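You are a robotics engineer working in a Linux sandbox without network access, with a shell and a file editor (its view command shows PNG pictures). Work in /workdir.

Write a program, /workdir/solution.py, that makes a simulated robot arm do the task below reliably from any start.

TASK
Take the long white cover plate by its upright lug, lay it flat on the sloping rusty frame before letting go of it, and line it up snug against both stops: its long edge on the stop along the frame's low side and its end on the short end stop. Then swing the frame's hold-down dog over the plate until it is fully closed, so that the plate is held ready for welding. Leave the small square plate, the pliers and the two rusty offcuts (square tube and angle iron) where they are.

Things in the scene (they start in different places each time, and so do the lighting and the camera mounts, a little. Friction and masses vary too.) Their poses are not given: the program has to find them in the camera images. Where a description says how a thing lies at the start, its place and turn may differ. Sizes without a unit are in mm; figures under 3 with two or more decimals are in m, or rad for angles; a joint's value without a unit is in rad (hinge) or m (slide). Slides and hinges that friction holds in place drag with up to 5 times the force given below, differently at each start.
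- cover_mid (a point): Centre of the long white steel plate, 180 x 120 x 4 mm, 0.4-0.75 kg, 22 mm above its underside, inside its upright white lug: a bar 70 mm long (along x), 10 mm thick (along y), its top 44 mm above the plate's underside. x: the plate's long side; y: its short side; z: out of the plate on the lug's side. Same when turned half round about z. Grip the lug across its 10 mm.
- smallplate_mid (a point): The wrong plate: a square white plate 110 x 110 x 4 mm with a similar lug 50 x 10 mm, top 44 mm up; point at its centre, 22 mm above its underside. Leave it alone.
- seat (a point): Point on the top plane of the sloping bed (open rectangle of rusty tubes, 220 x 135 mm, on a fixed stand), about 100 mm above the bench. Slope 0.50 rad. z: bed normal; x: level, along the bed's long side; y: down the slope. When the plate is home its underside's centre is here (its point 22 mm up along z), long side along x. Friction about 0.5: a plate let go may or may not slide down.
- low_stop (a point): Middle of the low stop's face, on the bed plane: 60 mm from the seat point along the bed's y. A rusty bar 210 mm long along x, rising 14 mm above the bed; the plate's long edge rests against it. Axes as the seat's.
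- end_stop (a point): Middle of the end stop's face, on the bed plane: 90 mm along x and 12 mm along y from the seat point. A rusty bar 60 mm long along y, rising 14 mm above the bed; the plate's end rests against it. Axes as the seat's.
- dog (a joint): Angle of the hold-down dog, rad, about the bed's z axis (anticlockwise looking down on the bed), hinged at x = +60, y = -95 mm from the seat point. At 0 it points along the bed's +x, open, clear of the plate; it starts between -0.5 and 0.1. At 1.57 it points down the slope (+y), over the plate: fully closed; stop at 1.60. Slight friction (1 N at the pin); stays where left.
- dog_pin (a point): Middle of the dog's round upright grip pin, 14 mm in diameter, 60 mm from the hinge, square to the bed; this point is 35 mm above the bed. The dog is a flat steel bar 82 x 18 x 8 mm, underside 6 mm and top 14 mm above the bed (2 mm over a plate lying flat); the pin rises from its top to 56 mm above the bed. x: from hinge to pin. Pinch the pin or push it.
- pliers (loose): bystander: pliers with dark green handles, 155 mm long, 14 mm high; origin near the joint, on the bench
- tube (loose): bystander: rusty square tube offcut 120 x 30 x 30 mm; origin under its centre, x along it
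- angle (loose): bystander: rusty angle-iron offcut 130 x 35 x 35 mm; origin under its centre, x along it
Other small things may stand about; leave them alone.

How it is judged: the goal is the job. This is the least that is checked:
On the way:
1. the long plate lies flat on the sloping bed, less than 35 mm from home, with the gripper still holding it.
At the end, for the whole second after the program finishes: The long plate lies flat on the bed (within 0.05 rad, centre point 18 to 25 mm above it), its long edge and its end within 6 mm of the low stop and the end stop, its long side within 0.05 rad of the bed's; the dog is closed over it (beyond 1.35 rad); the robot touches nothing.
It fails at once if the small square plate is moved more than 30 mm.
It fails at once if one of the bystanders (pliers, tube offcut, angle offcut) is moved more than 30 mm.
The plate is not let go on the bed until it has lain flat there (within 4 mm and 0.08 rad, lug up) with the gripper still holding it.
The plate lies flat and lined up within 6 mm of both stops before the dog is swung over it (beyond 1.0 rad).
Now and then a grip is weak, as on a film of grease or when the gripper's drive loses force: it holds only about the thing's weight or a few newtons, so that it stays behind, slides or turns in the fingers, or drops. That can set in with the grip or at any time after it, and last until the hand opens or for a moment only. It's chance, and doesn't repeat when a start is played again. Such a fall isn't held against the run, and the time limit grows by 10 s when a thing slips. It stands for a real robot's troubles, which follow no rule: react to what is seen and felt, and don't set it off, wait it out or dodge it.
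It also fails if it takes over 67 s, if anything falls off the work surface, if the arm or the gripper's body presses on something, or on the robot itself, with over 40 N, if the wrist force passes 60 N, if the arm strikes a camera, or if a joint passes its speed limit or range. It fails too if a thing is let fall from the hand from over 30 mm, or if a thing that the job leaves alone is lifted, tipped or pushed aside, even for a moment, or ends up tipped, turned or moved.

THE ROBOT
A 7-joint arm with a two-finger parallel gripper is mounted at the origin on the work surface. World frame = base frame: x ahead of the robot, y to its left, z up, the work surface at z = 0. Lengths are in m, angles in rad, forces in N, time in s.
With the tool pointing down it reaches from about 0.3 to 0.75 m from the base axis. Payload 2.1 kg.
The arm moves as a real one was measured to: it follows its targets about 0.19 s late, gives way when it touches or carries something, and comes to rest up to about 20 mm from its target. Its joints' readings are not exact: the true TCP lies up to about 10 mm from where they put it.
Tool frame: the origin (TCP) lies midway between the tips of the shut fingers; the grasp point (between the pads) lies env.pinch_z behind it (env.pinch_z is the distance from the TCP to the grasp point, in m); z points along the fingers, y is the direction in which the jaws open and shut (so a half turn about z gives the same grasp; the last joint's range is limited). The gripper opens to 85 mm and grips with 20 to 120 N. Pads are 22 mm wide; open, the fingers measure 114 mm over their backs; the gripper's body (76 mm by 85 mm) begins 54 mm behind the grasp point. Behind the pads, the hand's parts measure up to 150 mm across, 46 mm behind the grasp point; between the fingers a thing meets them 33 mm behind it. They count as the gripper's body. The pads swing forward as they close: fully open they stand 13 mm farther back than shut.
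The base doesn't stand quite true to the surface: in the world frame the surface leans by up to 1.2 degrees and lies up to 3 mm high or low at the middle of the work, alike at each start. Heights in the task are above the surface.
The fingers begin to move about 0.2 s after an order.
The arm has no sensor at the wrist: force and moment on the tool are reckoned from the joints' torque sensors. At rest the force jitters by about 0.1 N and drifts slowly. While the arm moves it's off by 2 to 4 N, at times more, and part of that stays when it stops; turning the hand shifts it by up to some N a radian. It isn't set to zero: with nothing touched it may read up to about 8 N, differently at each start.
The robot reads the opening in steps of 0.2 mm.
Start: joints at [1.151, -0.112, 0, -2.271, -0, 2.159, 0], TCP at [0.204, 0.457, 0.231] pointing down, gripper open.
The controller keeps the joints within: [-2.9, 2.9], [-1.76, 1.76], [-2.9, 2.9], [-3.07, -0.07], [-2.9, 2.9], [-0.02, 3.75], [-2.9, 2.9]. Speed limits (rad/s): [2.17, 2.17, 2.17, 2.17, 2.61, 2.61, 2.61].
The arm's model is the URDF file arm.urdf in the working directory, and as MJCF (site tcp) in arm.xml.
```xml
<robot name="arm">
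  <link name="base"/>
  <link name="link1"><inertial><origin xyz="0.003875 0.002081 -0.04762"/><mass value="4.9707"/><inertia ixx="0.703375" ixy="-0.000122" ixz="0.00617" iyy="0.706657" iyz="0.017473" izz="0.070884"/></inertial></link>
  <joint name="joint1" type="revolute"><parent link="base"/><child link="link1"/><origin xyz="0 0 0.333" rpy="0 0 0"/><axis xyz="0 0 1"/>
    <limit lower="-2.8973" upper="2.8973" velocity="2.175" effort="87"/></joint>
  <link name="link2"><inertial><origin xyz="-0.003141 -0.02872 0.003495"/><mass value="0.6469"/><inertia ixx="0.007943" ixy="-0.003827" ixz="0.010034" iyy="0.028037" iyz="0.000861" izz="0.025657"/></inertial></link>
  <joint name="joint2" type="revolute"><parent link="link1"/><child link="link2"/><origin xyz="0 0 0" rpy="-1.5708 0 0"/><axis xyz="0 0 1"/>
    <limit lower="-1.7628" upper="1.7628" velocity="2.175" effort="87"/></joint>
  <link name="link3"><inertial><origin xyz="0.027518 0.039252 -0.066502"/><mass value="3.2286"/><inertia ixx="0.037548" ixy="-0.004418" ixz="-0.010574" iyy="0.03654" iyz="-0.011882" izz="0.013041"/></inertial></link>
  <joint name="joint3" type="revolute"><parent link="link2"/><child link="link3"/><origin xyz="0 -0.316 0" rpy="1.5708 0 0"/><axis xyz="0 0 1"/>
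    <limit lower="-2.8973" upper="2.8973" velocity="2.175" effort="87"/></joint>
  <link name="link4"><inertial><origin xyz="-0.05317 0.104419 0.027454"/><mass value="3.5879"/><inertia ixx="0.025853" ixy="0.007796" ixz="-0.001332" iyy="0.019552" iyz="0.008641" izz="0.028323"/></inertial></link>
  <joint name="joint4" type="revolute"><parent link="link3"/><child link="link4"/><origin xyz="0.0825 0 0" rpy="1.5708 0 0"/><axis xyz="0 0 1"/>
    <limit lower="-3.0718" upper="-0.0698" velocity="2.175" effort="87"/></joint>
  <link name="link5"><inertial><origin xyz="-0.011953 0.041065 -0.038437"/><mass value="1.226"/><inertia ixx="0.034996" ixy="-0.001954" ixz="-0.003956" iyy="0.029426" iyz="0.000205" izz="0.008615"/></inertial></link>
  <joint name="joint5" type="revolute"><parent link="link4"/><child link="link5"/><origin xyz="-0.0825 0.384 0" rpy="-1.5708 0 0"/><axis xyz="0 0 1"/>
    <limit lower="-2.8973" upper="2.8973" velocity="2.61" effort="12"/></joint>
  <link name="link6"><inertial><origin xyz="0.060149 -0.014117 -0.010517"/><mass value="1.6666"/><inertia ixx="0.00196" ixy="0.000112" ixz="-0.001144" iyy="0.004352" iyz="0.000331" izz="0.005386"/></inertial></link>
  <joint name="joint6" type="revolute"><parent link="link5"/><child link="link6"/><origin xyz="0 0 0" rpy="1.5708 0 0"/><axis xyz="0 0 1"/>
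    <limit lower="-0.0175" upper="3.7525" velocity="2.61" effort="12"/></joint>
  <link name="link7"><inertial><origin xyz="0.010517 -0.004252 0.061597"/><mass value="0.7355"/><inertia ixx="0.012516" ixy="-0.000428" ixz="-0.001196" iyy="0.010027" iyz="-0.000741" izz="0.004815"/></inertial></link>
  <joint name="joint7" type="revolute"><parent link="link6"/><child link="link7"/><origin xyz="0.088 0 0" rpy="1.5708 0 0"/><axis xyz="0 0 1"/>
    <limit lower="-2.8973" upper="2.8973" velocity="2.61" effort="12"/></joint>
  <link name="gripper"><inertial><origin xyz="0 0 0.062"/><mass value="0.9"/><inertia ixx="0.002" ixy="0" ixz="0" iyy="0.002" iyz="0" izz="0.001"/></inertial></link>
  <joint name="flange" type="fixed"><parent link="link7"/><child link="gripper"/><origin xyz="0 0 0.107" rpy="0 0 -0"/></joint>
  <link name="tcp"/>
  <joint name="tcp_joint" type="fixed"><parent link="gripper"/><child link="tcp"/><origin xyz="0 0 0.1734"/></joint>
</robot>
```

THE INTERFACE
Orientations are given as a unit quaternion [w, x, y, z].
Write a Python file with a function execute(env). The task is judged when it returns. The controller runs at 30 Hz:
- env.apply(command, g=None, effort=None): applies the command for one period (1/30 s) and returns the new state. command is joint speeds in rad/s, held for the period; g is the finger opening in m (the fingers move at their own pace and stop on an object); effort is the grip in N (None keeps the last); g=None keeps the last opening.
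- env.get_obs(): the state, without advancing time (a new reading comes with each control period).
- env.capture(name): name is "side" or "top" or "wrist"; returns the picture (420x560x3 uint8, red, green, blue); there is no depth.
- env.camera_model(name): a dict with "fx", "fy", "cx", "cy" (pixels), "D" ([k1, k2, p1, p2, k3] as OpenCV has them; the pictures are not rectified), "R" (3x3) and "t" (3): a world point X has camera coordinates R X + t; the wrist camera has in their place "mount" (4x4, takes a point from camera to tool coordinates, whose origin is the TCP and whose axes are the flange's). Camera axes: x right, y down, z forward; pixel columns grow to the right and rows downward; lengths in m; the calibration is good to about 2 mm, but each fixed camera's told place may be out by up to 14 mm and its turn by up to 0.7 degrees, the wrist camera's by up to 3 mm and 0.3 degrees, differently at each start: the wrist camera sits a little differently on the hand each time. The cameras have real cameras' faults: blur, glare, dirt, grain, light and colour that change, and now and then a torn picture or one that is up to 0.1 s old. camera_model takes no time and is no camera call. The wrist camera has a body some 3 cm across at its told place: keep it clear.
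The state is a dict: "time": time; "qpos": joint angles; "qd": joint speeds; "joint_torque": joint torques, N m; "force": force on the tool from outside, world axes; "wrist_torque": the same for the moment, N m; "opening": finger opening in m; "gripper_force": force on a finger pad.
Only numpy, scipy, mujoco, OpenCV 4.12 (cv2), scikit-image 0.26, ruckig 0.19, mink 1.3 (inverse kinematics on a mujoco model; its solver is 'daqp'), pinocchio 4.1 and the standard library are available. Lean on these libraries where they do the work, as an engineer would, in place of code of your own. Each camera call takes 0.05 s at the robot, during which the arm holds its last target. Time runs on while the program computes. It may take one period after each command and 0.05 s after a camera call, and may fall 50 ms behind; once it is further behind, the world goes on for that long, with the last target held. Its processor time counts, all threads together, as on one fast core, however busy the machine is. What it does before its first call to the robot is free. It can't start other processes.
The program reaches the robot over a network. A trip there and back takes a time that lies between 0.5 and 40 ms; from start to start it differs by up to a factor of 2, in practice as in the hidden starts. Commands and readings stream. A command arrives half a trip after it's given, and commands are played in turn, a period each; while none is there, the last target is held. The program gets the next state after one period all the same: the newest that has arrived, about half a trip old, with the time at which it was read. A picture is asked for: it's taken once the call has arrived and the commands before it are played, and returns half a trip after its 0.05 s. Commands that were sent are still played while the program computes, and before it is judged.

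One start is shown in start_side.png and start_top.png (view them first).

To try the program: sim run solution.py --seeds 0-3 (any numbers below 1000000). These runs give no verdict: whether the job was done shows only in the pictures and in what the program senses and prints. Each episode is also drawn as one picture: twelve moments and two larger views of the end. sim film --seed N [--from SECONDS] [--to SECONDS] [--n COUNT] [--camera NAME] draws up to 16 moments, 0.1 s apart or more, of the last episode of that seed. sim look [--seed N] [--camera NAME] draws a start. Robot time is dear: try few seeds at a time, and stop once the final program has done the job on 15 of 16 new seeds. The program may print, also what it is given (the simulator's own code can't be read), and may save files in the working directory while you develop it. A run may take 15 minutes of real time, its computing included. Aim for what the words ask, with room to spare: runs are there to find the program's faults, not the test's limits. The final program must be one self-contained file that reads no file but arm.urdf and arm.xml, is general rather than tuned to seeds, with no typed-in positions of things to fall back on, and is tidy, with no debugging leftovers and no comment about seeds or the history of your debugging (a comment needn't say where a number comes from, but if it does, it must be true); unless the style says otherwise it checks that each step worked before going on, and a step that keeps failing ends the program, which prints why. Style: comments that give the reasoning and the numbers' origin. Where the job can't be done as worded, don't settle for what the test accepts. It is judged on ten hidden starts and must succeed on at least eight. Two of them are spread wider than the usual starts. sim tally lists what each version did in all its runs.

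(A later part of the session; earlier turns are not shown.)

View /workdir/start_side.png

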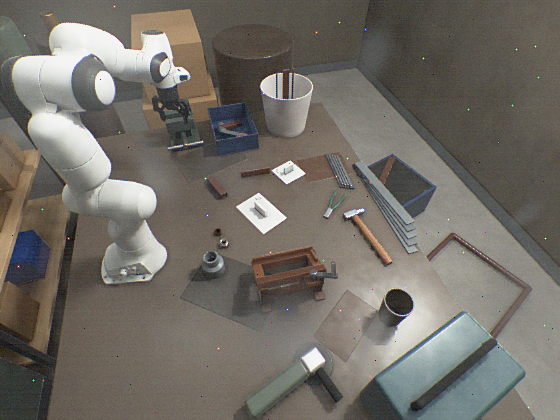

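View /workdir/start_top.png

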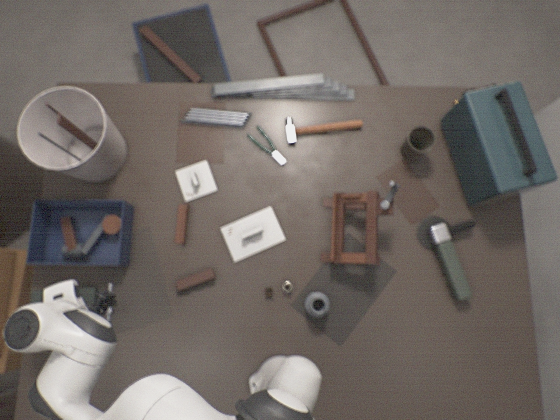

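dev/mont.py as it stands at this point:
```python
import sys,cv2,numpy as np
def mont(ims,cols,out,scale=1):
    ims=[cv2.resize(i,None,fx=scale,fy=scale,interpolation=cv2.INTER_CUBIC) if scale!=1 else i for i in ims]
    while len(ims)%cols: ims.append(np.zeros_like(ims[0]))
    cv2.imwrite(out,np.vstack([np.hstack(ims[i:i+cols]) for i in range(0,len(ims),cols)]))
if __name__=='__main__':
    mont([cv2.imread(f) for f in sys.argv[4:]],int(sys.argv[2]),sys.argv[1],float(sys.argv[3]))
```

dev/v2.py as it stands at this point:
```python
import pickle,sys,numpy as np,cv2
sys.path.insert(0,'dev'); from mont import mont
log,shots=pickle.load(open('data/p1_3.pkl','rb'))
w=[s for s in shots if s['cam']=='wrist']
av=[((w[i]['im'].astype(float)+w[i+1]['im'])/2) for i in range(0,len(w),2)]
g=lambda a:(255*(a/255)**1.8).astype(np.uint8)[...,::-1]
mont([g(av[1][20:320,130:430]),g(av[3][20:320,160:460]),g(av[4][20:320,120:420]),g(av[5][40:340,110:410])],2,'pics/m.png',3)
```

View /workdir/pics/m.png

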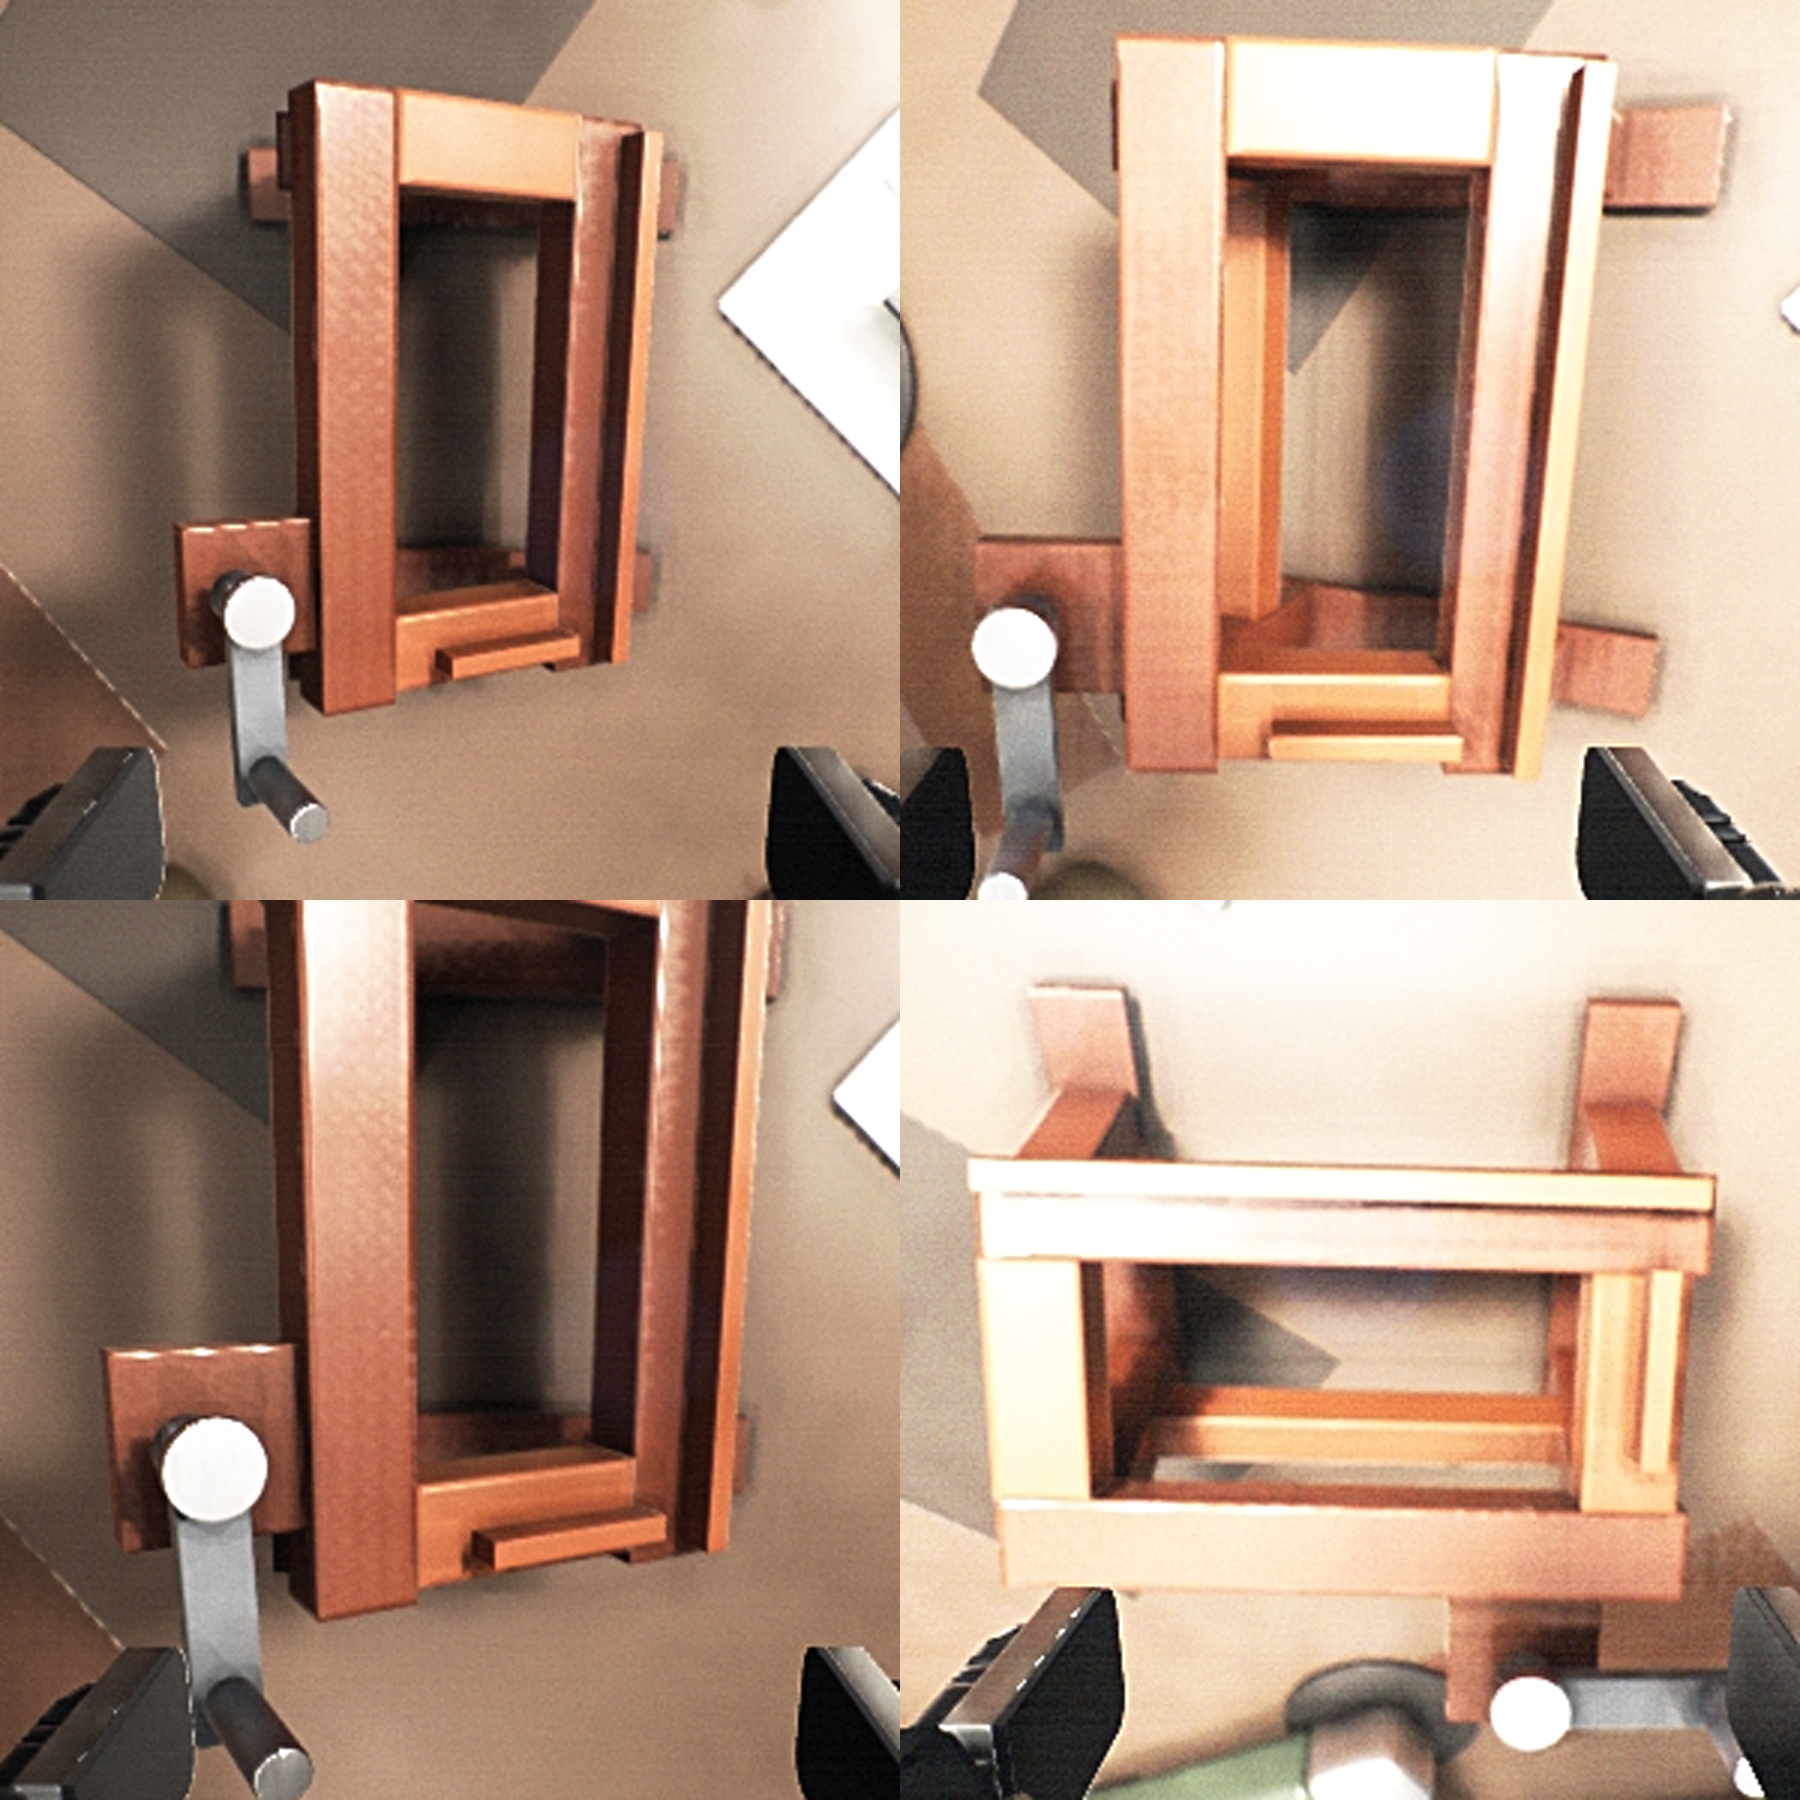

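```bash
cd /workdir; cat > dev/tri.py <<'E'
import pickle,sys,numpy as np,cv2
from scipy.optimize import least_squares
from scipy.spatial.transform import Rotation as Rot
np.set_printoptions(precision=1,suppress=True,linewidth=200)
log,shots=pickle.load(open('data/p1_3.pkl','rb'))
w=[s for s in shots if s['cam']=='wrist'][1::2]
V={'A':(w[1],(130,20),(0,0)),'B':(w[3],(160,20),(900,0)),'C':(w[4],(120,20),(0,900)),'D':(w[5],(110,40),(900,900))}
P=dict(
hno=dict(A=(316,80),B=(1118,40),D=(1003,1586)),hni=dict(A=(394,91),B=(1222,42),D=(998,1500)),
hfo=dict(A=(325,714),B=(1128,772),C=(320,1619),D=(1681,1600)),hfi=dict(A=(394,703),B=(1217,772),C=(416,1604),D=(1688,1514)),
lsni=dict(A=(646,132),B=(1585,66),D=(969,1190)),lsno=dict(A=(662,134),B=(1616,66),D=(970,1160)),
lsfo=dict(A=(626,661),B=(1536,779),C=(726,1550),D=(1716,1179)),lsfi=dict(A=(612,661),B=(1514,779),C=(708,1551),D=(1713,1209)),
e1=dict(A=(450,659),B=(1272,737),C=(494,1541),D=(1642,1472)),e2=dict(A=(450,676),B=(1272,757),C=(494,1569),D=(1668,1473)),
e3=dict(A=(579,633),B=(1462,738),C=(666,1515),D=(1653,1273)),e4=dict(A=(579,649),B=(1461,758),C=(666,1540),D=(1681,1273)),
cap=dict(A=(260,611),B=(1014,647),C=(214,1469),D=(1530,1713)),pin=dict(A=(309,821),C=(283,1774),B=(1003,893)),
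i1=dict(A=(397,618),B=(1220,677),C=(418,1488),D=(1583,1510)),i2=dict(A=(557,596),B=(1450,678),C=(634,1460),D=(1593,1272)),
i3=dict(A=(400,183),B=(1227,155),D=(1088,1497)),i4=dict(A=(577,198),B=(1494,163),D=(1080,1262)),
b1=dict(A=(182,522),B=(978,543),C=(110,1350)),b2=dict(A=(188,667),C=(122,1552),B=(988,690)),
f1=dict(B=(1729,107),D=(1030,988)),f2=dict(B=(1718,208),D=(1124,990)),f3=dict(B=(1658,636),D=(1590,1001)),f4=dict(B=(1648,715),D=(1680,1004)),
lnear=dict(A=(641,124),B=(1606,57),D=(985,1180)))
del P['lnear']
m=w[0]['model'];K=np.array([[m['fx'],0,m['cx']],[0,m['fy'],m['cy']],[0,0,1]])
names=list(P)
known=dict(e1=(90,-18,14),e3=(90,42,14),lsni=(None,60,14),lsfi=(None,60,14),cap=(60,-95,None),hno=(None,None,0),hfo=(None,None,0),i1=(None,None,0),i2=(None,None,0),i3=(None,None,0),i4=(None,None,0),pin=(None,None,56))
def T6(x):
    T=np.eye(4);T[:3,:3]=Rot.from_rotvec(x[3:6]).as_matrix();T[:3,3]=x[:3];return T
def res(x):
    B=T6(x[:6]); r=[]
    for j,v in enumerate('ABCD'):
        d=x[6+6*j:12+6*j]; r+=list(d[:3]/.002)+list(d[3:]/.005)
        C=np.linalg.inv(V[v][0]['T']@m['mount']@T6(d))@B
        for i,n in enumerate(names):
            if v in P[n]:
                X=C[:3,:3]@x[30+3*i:33+3*i]+C[:3,3]
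                uv=cv2.projectPoints(X[None],np.zeros(3),np.zeros(3),K,m['D'])[0].ravel()
                r+=list((uv-(np.array(V[v][1])+(np.array(P[n][v])-V[v][2]+.5)/3-.5))/.5)
    for n,k in known.items():
        for a in range(3):
            if k[a] is not None: r.append((x[30+3*names.index(n)+a]*1000-k[a])/.5)
    return np.array(r)
x=np.zeros(30+3*len(names));x[:6]=[.47,-.19,.1,-.5,0,0]
s=least_squares(res,x,loss='soft_l1');x=s.x
print(x[:3]*1000,Rot.from_rotvec(x[3:6]).as_euler('ZYX')*1000,np.sqrt(np.mean(s.fun**2)));print(x[6:30].reshape(4,6)*1000)
B=T6(x[:6])
for i,n in enumerate(names): p=x[30+3*i:33+3*i]; print(n,p*1000, Rot.from_euler('x',-.5).apply(p)*1000)
E
python dev/tri.py
```

```text
[ 477.7 -161.8  103.2] [ -28.7   -0.  -530.8] 0.6997233006894817
[[ 2.6  2.8 -1.3  0.8  7.7 -1.4]
 [-1.8 -2.5  1.1  1.4 -2.2  7.1]
 [ 1.5  2.7 -0.1  0.1  4.3 -1.1]
 [-2.6 -0.3  3.2 -2.2 -0.5  4.3]]
hno [-109.   -64.5   -0. ] [-109.   -56.6   30.9]
hni [-109.4  -36.2   -1.4] [-109.4  -32.5   16.1]
hfo [109.7 -64.3   0. ] [109.7 -56.4  30.8]
hfi [110.3 -35.2  -0.5] [110.3 -31.1  16.5]
lsni [-104.3   60.    14.1] [-104.3   59.4  -16.4]
lsno [-104.5   68.3   13.7] [-104.5   66.5  -20.7]
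lsfo [105.7  68.3  13.1] [105.7  66.2 -21.3]
lsfi [104.7  60.1  14. ] [104.7  59.5 -16.5]
e1 [ 90.3 -18.   13.9] [90.3 -9.1 20.8]
e2 [ 98.2 -17.8  13.3] [98.2 -9.2 20.2]
e3 [89.8 41.9 14.1] [89.8 43.5 -7.7]
e4 [97.3 42.  14.7] [97.3 43.9 -7.2]
cap [ 59.9 -95.   19. ] [ 59.9 -74.3  62.3]
pin [119.4 -93.2  56.1] [119.4 -54.9  93.9]
i1 [ 76.  -34.5  -0. ] [ 76.  -30.3  16.5]
i2 [75.6 40.  -0.2] [ 75.6  35.  -19.3]
i3 [-80.3 -34.3  -0.1] [-80.3 -30.1  16.3]
i4 [-80.3  40.2   0. ] [-80.3  35.3 -19.2]
b1 [  35.  -111.7   -9.4] [  35.  -102.5   45.3]
b2 [  86.8 -112.   -11.9] [  86.8 -104.    43.3]
f1 [-104.7  123.8  -38.7] [-104.7   90.1  -93.3]
f2 [-74.  123.6 -36.4] [-74.   91.  -91.2]
f3 [ 75.4 125.5 -42.4] [ 75.4  89.9 -97.3]
f4 [104.3 124.4 -37.7] [104.3  91.1 -92.7]
```

```bash
cd /workdir; cat > dev/sysid.py <<'E'
import pickle,numpy as np,mujoco
from scipy.optimize import least_squares
np.set_printoptions(precision=3,suppress=True,linewidth=200)
log,shots=pickle.load(open('data/p1_3.pkl','rb'))
log=[l for l in log if l[1]['time']<16]
t=np.array([o['time'] for q,o in log]);Q=np.array([q for q,o in log]);Y=np.array([o['qpos'] for q,o in log])
M=mujoco.MjModel.from_xml_path('arm.xml');M.opt.gravity[:]=0;M.opt.timestep=.004;M.opt.integrator=3
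M.dof_solimp[:,:2]=.9999;M.dof_solref[:,0]=.008
def sim(x):
    Kq,Dq,fr=np.exp(x[:7]),np.exp(x[7:14]),np.exp(x[14:21]);kx,kr,dx,dr=np.exp(x[21:25]);dl=x[25]
    M.dof_frictionloss[:]=fr;M.dof_damping[:]=Dq
    D=mujoco.MjData(M);D.qpos[:]=Y[0];J=np.zeros((6,7));out=[];ts=np.arange(t[0],t[-1]+.01,.004)
    T=np.array([np.interp(ts-dl,t,Q[:,j]) for j in range(7)]).T
    K=np.r_[[kx]*3,[kr]*3];B=np.r_[[dx]*3,[dr]*3]
    for q in T:
        mujoco.mj_step1(M,D);mujoco.mj_jacSite(M,D,J[:3],J[3:],0);e=q-D.qpos
        D.qfrc_applied[:]=Kq*e+J.T@(K*(J@e)-B*(J@D.qvel))+D.qfrc_bias;out.append(D.qpos.copy());mujoco.mj_step2(M,D)
    out=np.array(out);return np.array([np.interp(t,ts,out[:,j]) for j in range(7)]).T
x0=np.r_[np.log([40,30,50,25,35,25,10,4,6,5,5,3,2,1,.5,1,.5,1,.8,.5,.4,400,15,37,2]),.03]
f=lambda x:np.r_[(sim(x)-Y).ravel()*1000,(x-x0)*3]
print(np.std(f(x0)))
s=least_squares(f,x0,diff_step=None,x_scale=np.r_[np.ones(25),.03],jac=lambda x:(lambda r:np.array([(f(x+d)-r)/d.max() for d in np.diag(np.r_[np.ones(25)*.02,.002])]).T)(f(x)),max_nfev=12)
print(np.std(s.fun),np.exp(s.x[:25]),s.x[25]);np.save('data/id.npy',s.x)
print(np.std(sim(s.x)-Y,0))
E
time python dev/sysid.py
```

```text
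23.622794317972197
3.8449415785525685 [120.609  36.524 140.987  71.053 514.334  23.151  54.657  14.504   6.663  47.552  11.222  41.244   0.46    5.488   0.305   1.723   0.494   0.999  11.253   1.289   1.295 282.823  51.222   9.244
   5.98 ] 0.10981686399911937
[0.003 0.005 0.003 0.003 0.002 0.003 0.003]

real	0m11.300s
user	0m13.880s
sys	0m0.080s
```

```bash
cd /workdir; mkdir -p data/fix; cat > dev/p2.py <<'E'
import numpy as np, pickle, os
def execute(env):
    d={c:([env.capture(c) for i in range(3)],env.camera_model(c)) for c in ['top','side']}
    pickle.dump(d,open('data/fix/%d_%d.pkl'%(int(abs(d['top'][1]['t'][0])*1e6),int(abs(d['top'][1]['t'][1])*1e6)),'wb'))
E
for s in $(seq 0 19); do sim run dev/p2.py --seeds $s | head -1; f=$(ls -t data/fix/*_*.pkl|head -1); mv $f data/fix/s$s.pkl; done; ls data/fix
```

```text
seed 0: ran (1.71 s)
seed 1: ran (1.74 s)
seed 2: ran (1.76 s)
seed 3: ran (1.75 s)
seed 4: ran (1.7 s)
seed 5: ran (1.77 s)
seed 6: ran (1.74 s)
seed 7: ran (1.71 s)
seed 8: ran (1.77 s)
seed 9: ran (1.72 s)
seed 10: ran (1.72 s)
seed 11: ran (1.72 s)
seed 12: ran (1.74 s)
seed 13: ran (1.72 s)
seed 14: ran (1.72 s)
seed 15: ran (1.69 s)
seed 16: ran (1.7 s)
seed 17: ran (1.7 s)
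seed 18: ran (1.72 s)
seed 19: ran (1.72 s)
s0.pkl
s1.pkl
s10.pkl
s11.pkl
s12.pkl
s13.pkl
s14.pkl
s15.pkl
s16.pkl
s17.pkl
s18.pkl
s19.pkl
s2.pkl
s3.pkl
s4.pkl
s5.pkl
s6.pkl
s7.pkl
s8.pkl
s9.pkl
```

```bash
cd /workdir; cat > dev/a_head.py <<'E'
"""Lay the long cover plate on the sloping frame, against both stops, and close the dog.

The fixed cameras say roughly where plate and frame are. All that has to be exact is
measured with the wrist camera from close to where the hand will work, because the errors
of the joint readings (up to 10 mm) are nearly the same there and so drop out. Things are
found by matching the edges of their known shapes, which survives glare and changing
colour. The last millimetres are left to touch: the plate is slid into the stops.

Lengths are in m, angles in rad, forces in N. A pose is a 4x4 matrix.
"""
import os
from collections import deque

import cv2
import mujoco
import numpy as np
from scipy.spatial.transform import Rotation

cv2.setNumThreads(1)  # all threads are charged to the clock, so more of them gain nothing

DT = 1 / 30
TIME_LIMIT = 67.0
SLOPE = 0.50
SEAT_HEIGHT = 0.100


class Failure(Exception):
    """A step that cannot be made to work; the message says why."""


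# ------------------------------------------------------------------------------ poses

def pose(xyz=(0, 0, 0), rotvec=(0, 0, 0)):
    T = np.eye(4)
    T[:3, :3] = Rotation.from_rotvec(rotvec).as_matrix()
    T[:3, 3] = xyz
    return T


def shift(x=0.0, y=0.0, z=0.0):
    return pose((x, y, z))


def turn(x=0.0, y=0.0, z=0.0):
    return pose(rotvec=(x, y, z))


def inv(T):
    return np.linalg.inv(T)


def moved(T, points):
    return points @ T[:3, :3].T + T[:3, 3]


def offset(A, B):
    """Pose B as seen from pose A: three lengths and a rotation vector."""
    T = inv(A) @ B
    return np.r_[T[:3, 3], Rotation.from_matrix(T[:3, :3]).as_rotvec()]


def heading(T):
    return np.arctan2(T[1, 0], T[0, 0])


def nearer_half_turn(T, reference):
    """Plate and jaws are the same half turned about z: take the x nearer the reference's."""
    return T if T[:3, 0] @ reference[:3, 0] >= 0 else T @ turn(z=np.pi)


DOWN = turn(x=np.pi)  # tool axes for reaching along -z of a thing, jaws along its y


E
cat > dev/b_vis.py <<'E'
# ----------------------------------------------------------------------------- shapes

def boxes(*rows):
    """Rows of (x0, x1, y0, y1, z0, z1) in mm -> array [box, axis, low/high] in m."""
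    return np.array(rows, float).reshape(-1, 3, 2) / 1000


def box_edges(box):
    edges = []
    for axis in range(3):
        for i in (0, 1):
            for j in (0, 1):
                ends = np.empty((2, 3))
                ends[:, axis] = box[axis]
                ends[:, (axis + 1) % 3] = box[(axis + 1) % 3, i]
                ends[:, (axis + 2) % 3] = box[(axis + 2) % 3, j]
                edges.append(ends)
    return edges


def outline(corners, z):
    """Edges of a closed polygon given in mm."""
    points = np.array([(x, y, z) for x, y in corners]) / 1000
    return list(np.stack([points, np.roll(points, -1, axis=0)], axis=1))


def circle(x, y, z, radius, sides=12):
    angles = np.arange(sides) * 2 * np.pi / sides
    return outline(zip(x + radius * np.cos(angles), y + radius * np.sin(angles)), z)


def hidden(points, eye, solids):
    """Which points the boxes hide from the eye. The boxes are shrunk by 0.3 mm so that
    they do not hide their own near edges."""
    ray = eye - points
    ray = np.where(np.abs(ray) < 1e-9, 1e-9, ray)[:, None]
    a = (solids[:, :, 0] + 3e-4 - points[:, None]) / ray
    b = (solids[:, :, 1] - 3e-4 - points[:, None]) / ray
    enter, leave = np.minimum(a, b).max(axis=2), np.maximum(a, b).min(axis=2)
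    return ((enter < leave) & (leave > 0) & (enter < 1)).any(axis=1)


class Shape:
    """Points sampled along a thing's edges, and the boxes that can hide them.

    A white shape is one anticlockwise outline that is brighter inside than outside;
    its sides are scored one by one, so that a part of it cannot pass for the whole."""

    def __init__(self, edges, solids, step, white=False):
        points, along, side = [], [], []
        for k, (a, b) in enumerate(edges):
            length = np.linalg.norm(b - a)
            n = max(1, round(length / step))
            points += [a + (b - a) * (i + 0.5) / n for i in range(n)]
            along += [(b - a) / length] * n
            side += [k if white else 0] * n
        self.points, self.along, self.side = np.array(points), np.array(along), np.array(side)
        self.solids, self.white = solids, white


# Sizes that the task does not state (tube and stop widths, the hinge's bracket and cap)
# were triangulated from wrist pictures of the frame.
BED_BOXES = boxes((-110, 110, -65, -35, -30, 0), (-110, 110, 40, 70, -30, 0),
                  (-110, -80, -35, 40, -30, 0), (75, 105, -35, 40, -30, 0),
                  (-105, 105, 60, 68, 0, 14), (90, 98, -18, 42, 0, 14))
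HINGE_BOX = boxes((35, 85, -113, -65, -16, -10))
BED_EDGES = ([e for box in BED_BOXES for e in box_edges(box)
              if e[0, 2] == e[1, 2] and np.linalg.norm(e[1] - e[0]) > 0.035]
             + outline([(35, -113), (85, -113), (85, -65), (35, -65)], -10)[:2]
             + outline([(35, -113), (35, -65)], -10)[:1] + circle(60, -95, 19.5, 12))
PLATE_BOXES = boxes((-90, 90, -60, 60, 0, 4), (-35, 35, -5, 5, 4, 44))
PLATE = Shape(outline([(-90, -60), (90, -60), (90, 60), (-90, 60)], 4), PLATE_BOXES,
              0.005, white=True)
BED = Shape(BED_EDGES, np.r_[BED_BOXES, HINGE_BOX], 0.007)
LOADED_BED = Shape(BED_EDGES, np.r_[BED_BOXES, HINGE_BOX, PLATE_BOXES], 0.005)
HINGE = shift(0.060, -0.095)
DOG = Shape(outline([(14, -9), (73, -9), (73, 9), (14, 9)], 14)[:3] + circle(60, 0, 56, 7),
            boxes((55, 65, -5, 5, 14, 56)), 0.003)


# ----------------------------------------------------------------------------- seeing

class View:
    """A picture and where it was taken from. `blockers` lists (pose, boxes) of things
    known to be in the way."""

    def __init__(self, picture, model, camera, blockers=()):
        self.model, self.camera, self.blockers = model, camera, list(blockers)
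        self.from_world = inv(camera)
        r, g, b = np.moveaxis(picture.astype(np.float32), 2, 0)
        # Channel 0 is whiteness (the bench is brown, so red says least about it); the
        # other two are colour, which still shows rust where the brightness matches.
        self.image = np.dstack([0.2 * r + 0.4 * g + 0.4 * b, r - g, 0.7 * (g - b)])

    def project(self, points):
        p = moved(self.from_world, points)
        depth = np.maximum(p[..., 2], 1e-3)
        x, y = np.clip(p[..., 0] / depth, -1.1, 1.1), np.clip(p[..., 1] / depth, -0.9, 0.9)
        m = self.model
        k1, k2, p1, p2, k3 = m["D"]
        r2 = x * x + y * y
        radial = 1 + r2 * (k1 + r2 * (k2 + r2 * k3))
        u = x * radial + 2 * p1 * x * y + p2 * (r2 + 2 * x * x)
        v = y * radial + p1 * (r2 + 2 * y * y) + 2 * p2 * x * y
        return np.stack([m["fx"] * u + m["cx"], m["fy"] * v + m["cy"]], axis=-1)

    def sample(self, pixels):
        grid = pixels.reshape(len(pixels), -1, 2).astype(np.float32)
        values = cv2.remap(self.image, grid, None, cv2.INTER_LINEAR,
                           borderMode=cv2.BORDER_REPLICATE)
        return values.reshape(pixels.shape[:-1] + (3,))

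    def visible(self, shape, T):
        eye, points = self.camera[:3, 3], moved(T, shape.points)
        pixels = self.project(points)
        seen = ((pixels > 4) & (pixels < np.array(self.image.shape[1::-1]) - 5)).all(axis=1)
        for frame, solids in [(T, shape.solids)] + self.blockers:
            back = inv(frame)
            seen &= ~hidden(moved(back, points), moved(back, eye), solids)
        return seen

    def edge_profiles(self, shape, T, seen, reach):
        """Pixels of the seen points, their normals, and the edge strength (0 to 1) at each
        pixel up to `reach` along the normal."""
        points = moved(T, shape.points[seen])
        pixels = self.project(points)
        along = self.project(points + 1e-3 * shape.along[seen] @ T[:3, :3].T) - pixels
        along /= np.linalg.norm(along, axis=1, keepdims=True) + 1e-9
        normals = along[:, ::-1] * (1, -1)  # into an anticlockwise outline seen from above
        across = np.arange(-reach - 1, reach + 2)[:, None, None] * normals[:, None, None]
        lengthwise = np.arange(-3, 4)[:, None] * along[:, None, None]
        strips = self.sample(pixels[:, None, None] + across + lengthwise).mean(axis=2)
        step = contrast(strips[:, 2:] - strips[:, :-2], shape.white)
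        # Four grey levels are about the grain that is left after averaging.
        floor = 4 + 2 * np.median(np.abs(strips[:, 2:, 0] - strips[:, :-2, 0]))
        return pixels, normals, step / (step + floor)


def contrast(step, white):
    if white:
        return np.maximum(step[..., 0], 0)
    return np.sqrt((step * step).sum(axis=-1))


def search(view, shape, plane, half, yaws, cell, tilt=np.eye(4)):
    """Edge score [yaw, row, column] for the shape at plane @ shift(x, y) @ turn(z=yaw) @ tilt
    on a grid of +-half. The picture is redrawn as if seen square on to the plane, once for
    each height that the shape's edges have; sliding the shape is then just slicing."""
    nx, ny = (int(np.ceil(h / cell)) for h in half)
    pad = int(np.linalg.norm(shape.points, axis=1).max() / cell) + 2
    xs, ys = np.meshgrid(np.arange(-nx - pad, nx + pad + 1) * cell,
                         np.arange(-ny - pad, ny + pad + 1) * cell)
    level, sectors = 4 * cell, 24 if shape.white else 12
    gradients, maps = {}, {}

    def edge_map(height, sector):
        if height not in gradients:
            grid = np.dstack([xs, ys, np.full_like(xs, height * level)])
            flat = cv2.GaussianBlur(view.sample(view.project(moved(plane, grid))), (0, 0), 0.8)
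            gx, gy = (cv2.Sobel(flat, -1, i, 1 - i, scale=0.25) for i in (1, 0))
            gradients[height] = gx, gy, 2 + 2 * np.median(np.abs(gx[::3, ::3, 0]))
        if (height, sector) not in maps:
            gx, gy, floor = gradients[height]
            c, s = float(np.cos(sector * np.pi / 12)), float(np.sin(sector * np.pi / 12))
            step = np.maximum(contrast(c * gy - s * gx, shape.white)
                              - contrast(c * gx + s * gy, False), 0)
            maps[height, sector] = step / (step + float(floor))
        return maps[height, sector]

    scores = []
    for yaw in yaws:
        local = turn(z=yaw) @ tilt
        seen = view.visible(shape, plane @ local)
        points, along = moved(local, shape.points[seen]), shape.along[seen] @ local[:3, :3].T
        # Points between two heights are slid along the line of sight onto the nearer.
        heights = np.rint(points[:, 2] / level).astype(int)
        sight = moved(inv(plane), view.camera[:3, 3]) - points
        points = points + sight * ((heights * level - points[:, 2]) / sight[:, 2])[:, None]
        corners = np.clip(np.rint(points[:, :2] / cell).astype(int) + pad, 0, 2 * pad)
        turns = np.rint(np.arctan2(along[:, 1], along[:, 0]) * 12 / np.pi).astype(int) % sectors
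        sums = np.zeros((shape.side.max() + 1, 2 * ny + 1, 2 * nx + 1), np.float32)
        for (x, y), height, sector, side in zip(corners, heights, turns, shape.side[seen]):
            sums[side] += edge_map(height, sector)[y:y + 2 * ny + 1, x:x + 2 * nx + 1]
        counts = np.bincount(shape.side[seen], minlength=len(sums)).astype(np.float32)
        means = (sums + 0.5) / (counts[:, None, None] + 2)  # an unseen side counts as weak
        scores.append(np.exp(np.log(means + 0.05).mean(axis=0)))
    return np.array(scores)


def best_poses(scores, plane, yaws, cell, count, apart, tilt=np.eye(4)):
    """The best entries of a search that lie at least `apart` from each other."""
    best = scores.max(axis=0)
    found = []
    for _ in range(count):
        row, col = np.unravel_index(best.argmax(), best.shape)
        x, y = (col - best.shape[1] // 2) * cell, (row - best.shape[0] // 2) * cell
        yaw = yaws[scores[:, row, col].argmax()]
        found.append((plane @ shift(x, y) @ turn(z=yaw) @ tilt, best[row, col]))
        cv2.circle(best, (int(col), int(row)), int(apart / cell), 0, -1)
    return found


E
cat > dev/t_fix.py <<'E'
import sys,pickle,time
sys.path.insert(0,'dev'); from mont import mont
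exec(open('dev/a_head.py').read()+open('dev/b_vis.py').read())
np.set_printoptions(precision=3,suppress=True,linewidth=200)
def draw(im,v,shape,T,col,k=1):
    for p in v.project(moved(T,shape.points[v.visible(shape,T)])): cv2.circle(im,tuple(np.rint((p+.5)*k-.5).astype(int).tolist()),0 if k==1 else 1,col,-1)
out=[]
for s in range(20):
    d=pickle.load(open(f'data/fix/s{s}.pkl','rb'));vs=[]
    for c in ['top','side']:
        ims,m=d[c];W=np.eye(4);W[:3,:3]=m['R'];W[:3,3]=m['t'];vs.append(View(np.median(ims,0),m,inv(W)))
    ims=[np.ascontiguousarray(d[c][0][0][...,::-1]) for c in ['top','side']]
    for shape,plane,half,yaws,tilt in [(PLATE,shift(.52,.05),(.3,.45),np.arange(36)*np.pi/36,np.eye(4)),(BED,shift(.52,-.05,.1),(.3,.4),np.arange(60)*np.pi/30,turn(x=-.5))]:
        t=time.process_time()
        S=[search(v,shape,plane,half,yaws,.004,tilt) for v in vs]
        k=np.ones((7,7),np.uint8)
        C=sum(np.array([cv2.dilate(a,k) for a in x])+.2*x for x in S)
        t=time.process_time()-t
        txt=''
        for x in S+[C]:
            b=best_poses(x,plane,yaws,.004,2,.06,tilt); txt+=' | %s %.2f  %.2f/%.2f'%(b[0][0][:2,3],heading(b[0][0]),b[0][1],b[1][1])
        print(s,'%.2f'%t,txt)
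        for im,v in zip(ims,vs): draw(im,v,shape,b[0][0],(0,0,255))
    out.append(ims[0][110:330,130:430])
mont(out,5,'pics/m.png',1.2)
E
python dev/t_fix.py
```

View /workdir/pics/m.png

```text
0 0.18  | [0.464 0.074] 0.79  0.91/0.49 | [0.448 0.066] 0.79  0.90/0.45 | [0.456 0.07 ] 0.79  2.10/1.08
0 0.84  | [ 0.48  -0.146] -0.10  0.73/0.52 | [ 0.464 -0.154] 0.00  0.70/0.54 | [ 0.48  -0.154] -0.10  1.66/1.21
1 0.16  | [0.504 0.274] 2.88  0.91/0.43 | [0.516 0.234] 2.88  0.90/0.48 | [0.52  0.254] 2.88  1.65/0.93
1 0.85  | [ 0.492 -0.19 ] 0.21  0.67/0.57 | [ 0.504 -0.222] 0.21  0.64/0.56 | [ 0.496 -0.202] 0.21  1.42/1.23
2 0.16  | [0.508 0.13 ] 2.62  0.89/0.55 | [0.508 0.138] 2.71  0.68/0.58 | [0.508 0.134] 2.62  1.86/1.32
2 0.84  | [ 0.532 -0.206] 0.21  0.78/0.49 | [ 0.532 -0.198] 0.21  0.77/0.51 | [ 0.532 -0.202] 0.21  1.84/1.23
3 0.15  | [0.596 0.35 ] 0.44  0.86/0.48 | [0.596 0.342] 0.44  0.86/0.40 | [0.596 0.346] 0.44  2.05/1.00
3 0.83  | [ 0.436 -0.198] 0.00  0.77/0.48 | [ 0.436 -0.194] 0.10  0.71/0.52 | [ 0.436 -0.198] 0.00  1.77/1.20
4 0.15  | [0.616 0.262] 0.79  0.91/0.47 | [0.612 0.258] 0.79  0.82/0.43 | [0.616 0.262] 0.79  2.07/1.07
4 0.84  | [ 0.46  -0.266] -0.21  0.68/0.56 | [ 0.464 -0.274] -0.21  0.58/0.51 | [ 0.464 -0.27 ] -0.21  1.50/1.21
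5 0.16  | [0.432 0.09 ] 0.79  0.88/0.52 | [0.428 0.094] 0.87  0.70/0.46 | [0.432 0.094] 0.87  1.89/1.17
5 0.85  | [ 0.408 -0.114] -0.10  0.73/0.52 | [ 0.412 -0.114] -0.10  0.74/0.57 | [ 0.412 -0.114] -0.10  1.76/1.21
6 0.16  | [0.464 0.122] 2.79  0.88/0.41 | [0.476 0.134] 2.79  0.91/0.48 | [0.472 0.126] 2.79  2.06/0.93
6 0.85  | [ 0.428 -0.118] -0.10  0.54/0.47 | [ 0.436 -0.102] -0.10  0.61/0.51 | [ 0.436 -0.11 ] -0.10  1.34/1.16
7 0.16  | [0.688 0.198] 2.53  0.88/0.72 | [0.68  0.206] 2.53  0.87/0.46 | [0.684 0.202] 2.53  2.07/1.39
7 0.86  | [ 0.432 -0.07 ] -0.10  0.70/0.60 | [ 0.424 -0.062] -0.10  0.69/0.61 | [ 0.428 -0.062] -0.10  1.64/1.43
8 0.16  | [0.464 0.15 ] 2.27  0.90/0.40 | [0.46  0.134] 2.27  0.92/0.40 | [0.464 0.142] 2.27  2.15/0.91
8 0.86  | [ 0.472 -0.098] 0.10  0.62/0.49 | [ 0.468 -0.106] 0.10  0.60/0.53 | [ 0.468 -0.102] 0.10  1.46/1.05
9 0.16  | [0.552 0.058] 0.61  0.71/0.44 | [0.524 0.058] 0.61  0.90/0.45 | [0.536 0.058] 0.61  1.74/0.94
9 0.87  | [ 0.448 -0.234] 0.10  0.70/0.45 | [ 0.428 -0.234] 0.10  0.70/0.53 | [ 0.436 -0.234] 0.10  1.64/1.16
10 0.16  | [0.548 0.206] 2.44  0.90/0.54 | [0.544 0.226] 2.44  0.91/0.50 | [0.548 0.218] 2.44  2.11/1.17
10 0.86  | [ 0.476 -0.246] -0.10  0.66/0.47 | [ 0.48  -0.234] -0.10  0.63/0.49 | [ 0.48  -0.246] -0.10  1.52/1.09
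11 0.17  | [0.436 0.11 ] 2.79  0.73/0.49 | [0.456 0.114] 2.79  0.85/0.54 | [0.444 0.11 ] 2.79  1.81/1.17
11 0.89  | [ 0.372 -0.234] -0.21  0.63/0.48 | [ 0.392 -0.222] -0.21  0.69/0.57 | [ 0.384 -0.23 ] -0.21  1.53/1.22
12 0.16  | [0.64 0.29] 1.83  0.92/0.57 | [0.624 0.286] 1.83  0.92/0.55 | [0.632 0.286] 1.83  2.12/1.31
12 0.89  | [ 0.524 -0.242] -0.21  0.72/0.51 | [ 0.516 -0.242] -0.10  0.69/0.53 | [ 0.52  -0.242] -0.21  1.65/1.18
13 0.16  | [0.64 0.25] 0.87  0.88/0.46 | [0.612 0.238] 0.87  0.88/0.48 | [0.628 0.25 ] 0.87  1.95/0.97
13 0.88  | [ 0.472 -0.254] -0.10  0.68/0.48 | [ 0.452 -0.262] -0.10  0.75/0.52 | [ 0.464 -0.262] -0.10  1.65/1.15
14 0.16  | [0.572 0.186] 2.88  0.89/0.44 | [0.568 0.162] 2.88  0.90/0.43 | [0.576 0.178] 2.88  1.97/0.93
14 0.88  | [ 0.464 -0.134] 0.21  0.67/0.48 | [ 0.464 -0.154] 0.21  0.65/0.56 | [ 0.464 -0.142] 0.21  1.53/1.12
15 0.17  | [0.42  0.094] 2.44  0.90/0.46 | [0.416 0.086] 2.44  0.91/0.50 | [0.42 0.09] 2.44  2.16/1.07
15 0.87  | [ 0.456 -0.274] -0.21  0.75/0.49 | [ 0.452 -0.278] -0.21  0.72/0.50 | [ 0.456 -0.274] -0.21  1.75/1.17
16 0.16  | [0.456 0.174] 0.26  0.91/0.41 | [0.468 0.174] 0.26  0.92/0.50 | [0.464 0.174] 0.26  2.17/1.09
16 0.85  | [ 0.384 -0.282] 0.10  0.65/0.53 | [ 0.4  -0.27] 0.10  0.67/0.52 | [ 0.396 -0.274] 0.10  1.56/1.17
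17 0.16  | [0.464 0.158] 0.26  0.91/0.57 | [0.468 0.138] 0.26  0.91/0.40 | [0.468 0.142] 0.26  2.04/1.10
17 0.85  | [ 0.436 -0.178] -0.10  0.74/0.53 | [ 0.44  -0.198] 0.00  0.61/0.50 | [ 0.44  -0.186] -0.10  1.58/1.19
18 0.16  | [0.44 0.15] 2.36  0.87/0.45 | [0.436 0.162] 2.36  0.87/0.40 | [0.436 0.154] 2.36  2.05/0.94
18 0.86  | [ 0.384 -0.242] -0.21  0.73/0.56 | [ 0.38  -0.238] -0.21  0.73/0.56 | [ 0.384 -0.242] -0.21  1.73/1.28
19 0.16  | [0.5   0.122] 2.18  0.92/0.41 | [0.492 0.106] 2.18  0.93/0.41 | [0.496 0.114] 2.18  2.19/0.95
19 0.84  | [ 0.572 -0.154] -0.21  0.67/0.53 | [ 0.568 -0.166] -0.21  0.68/0.59 | [ 0.572 -0.162] -0.21  1.61/1.27
```

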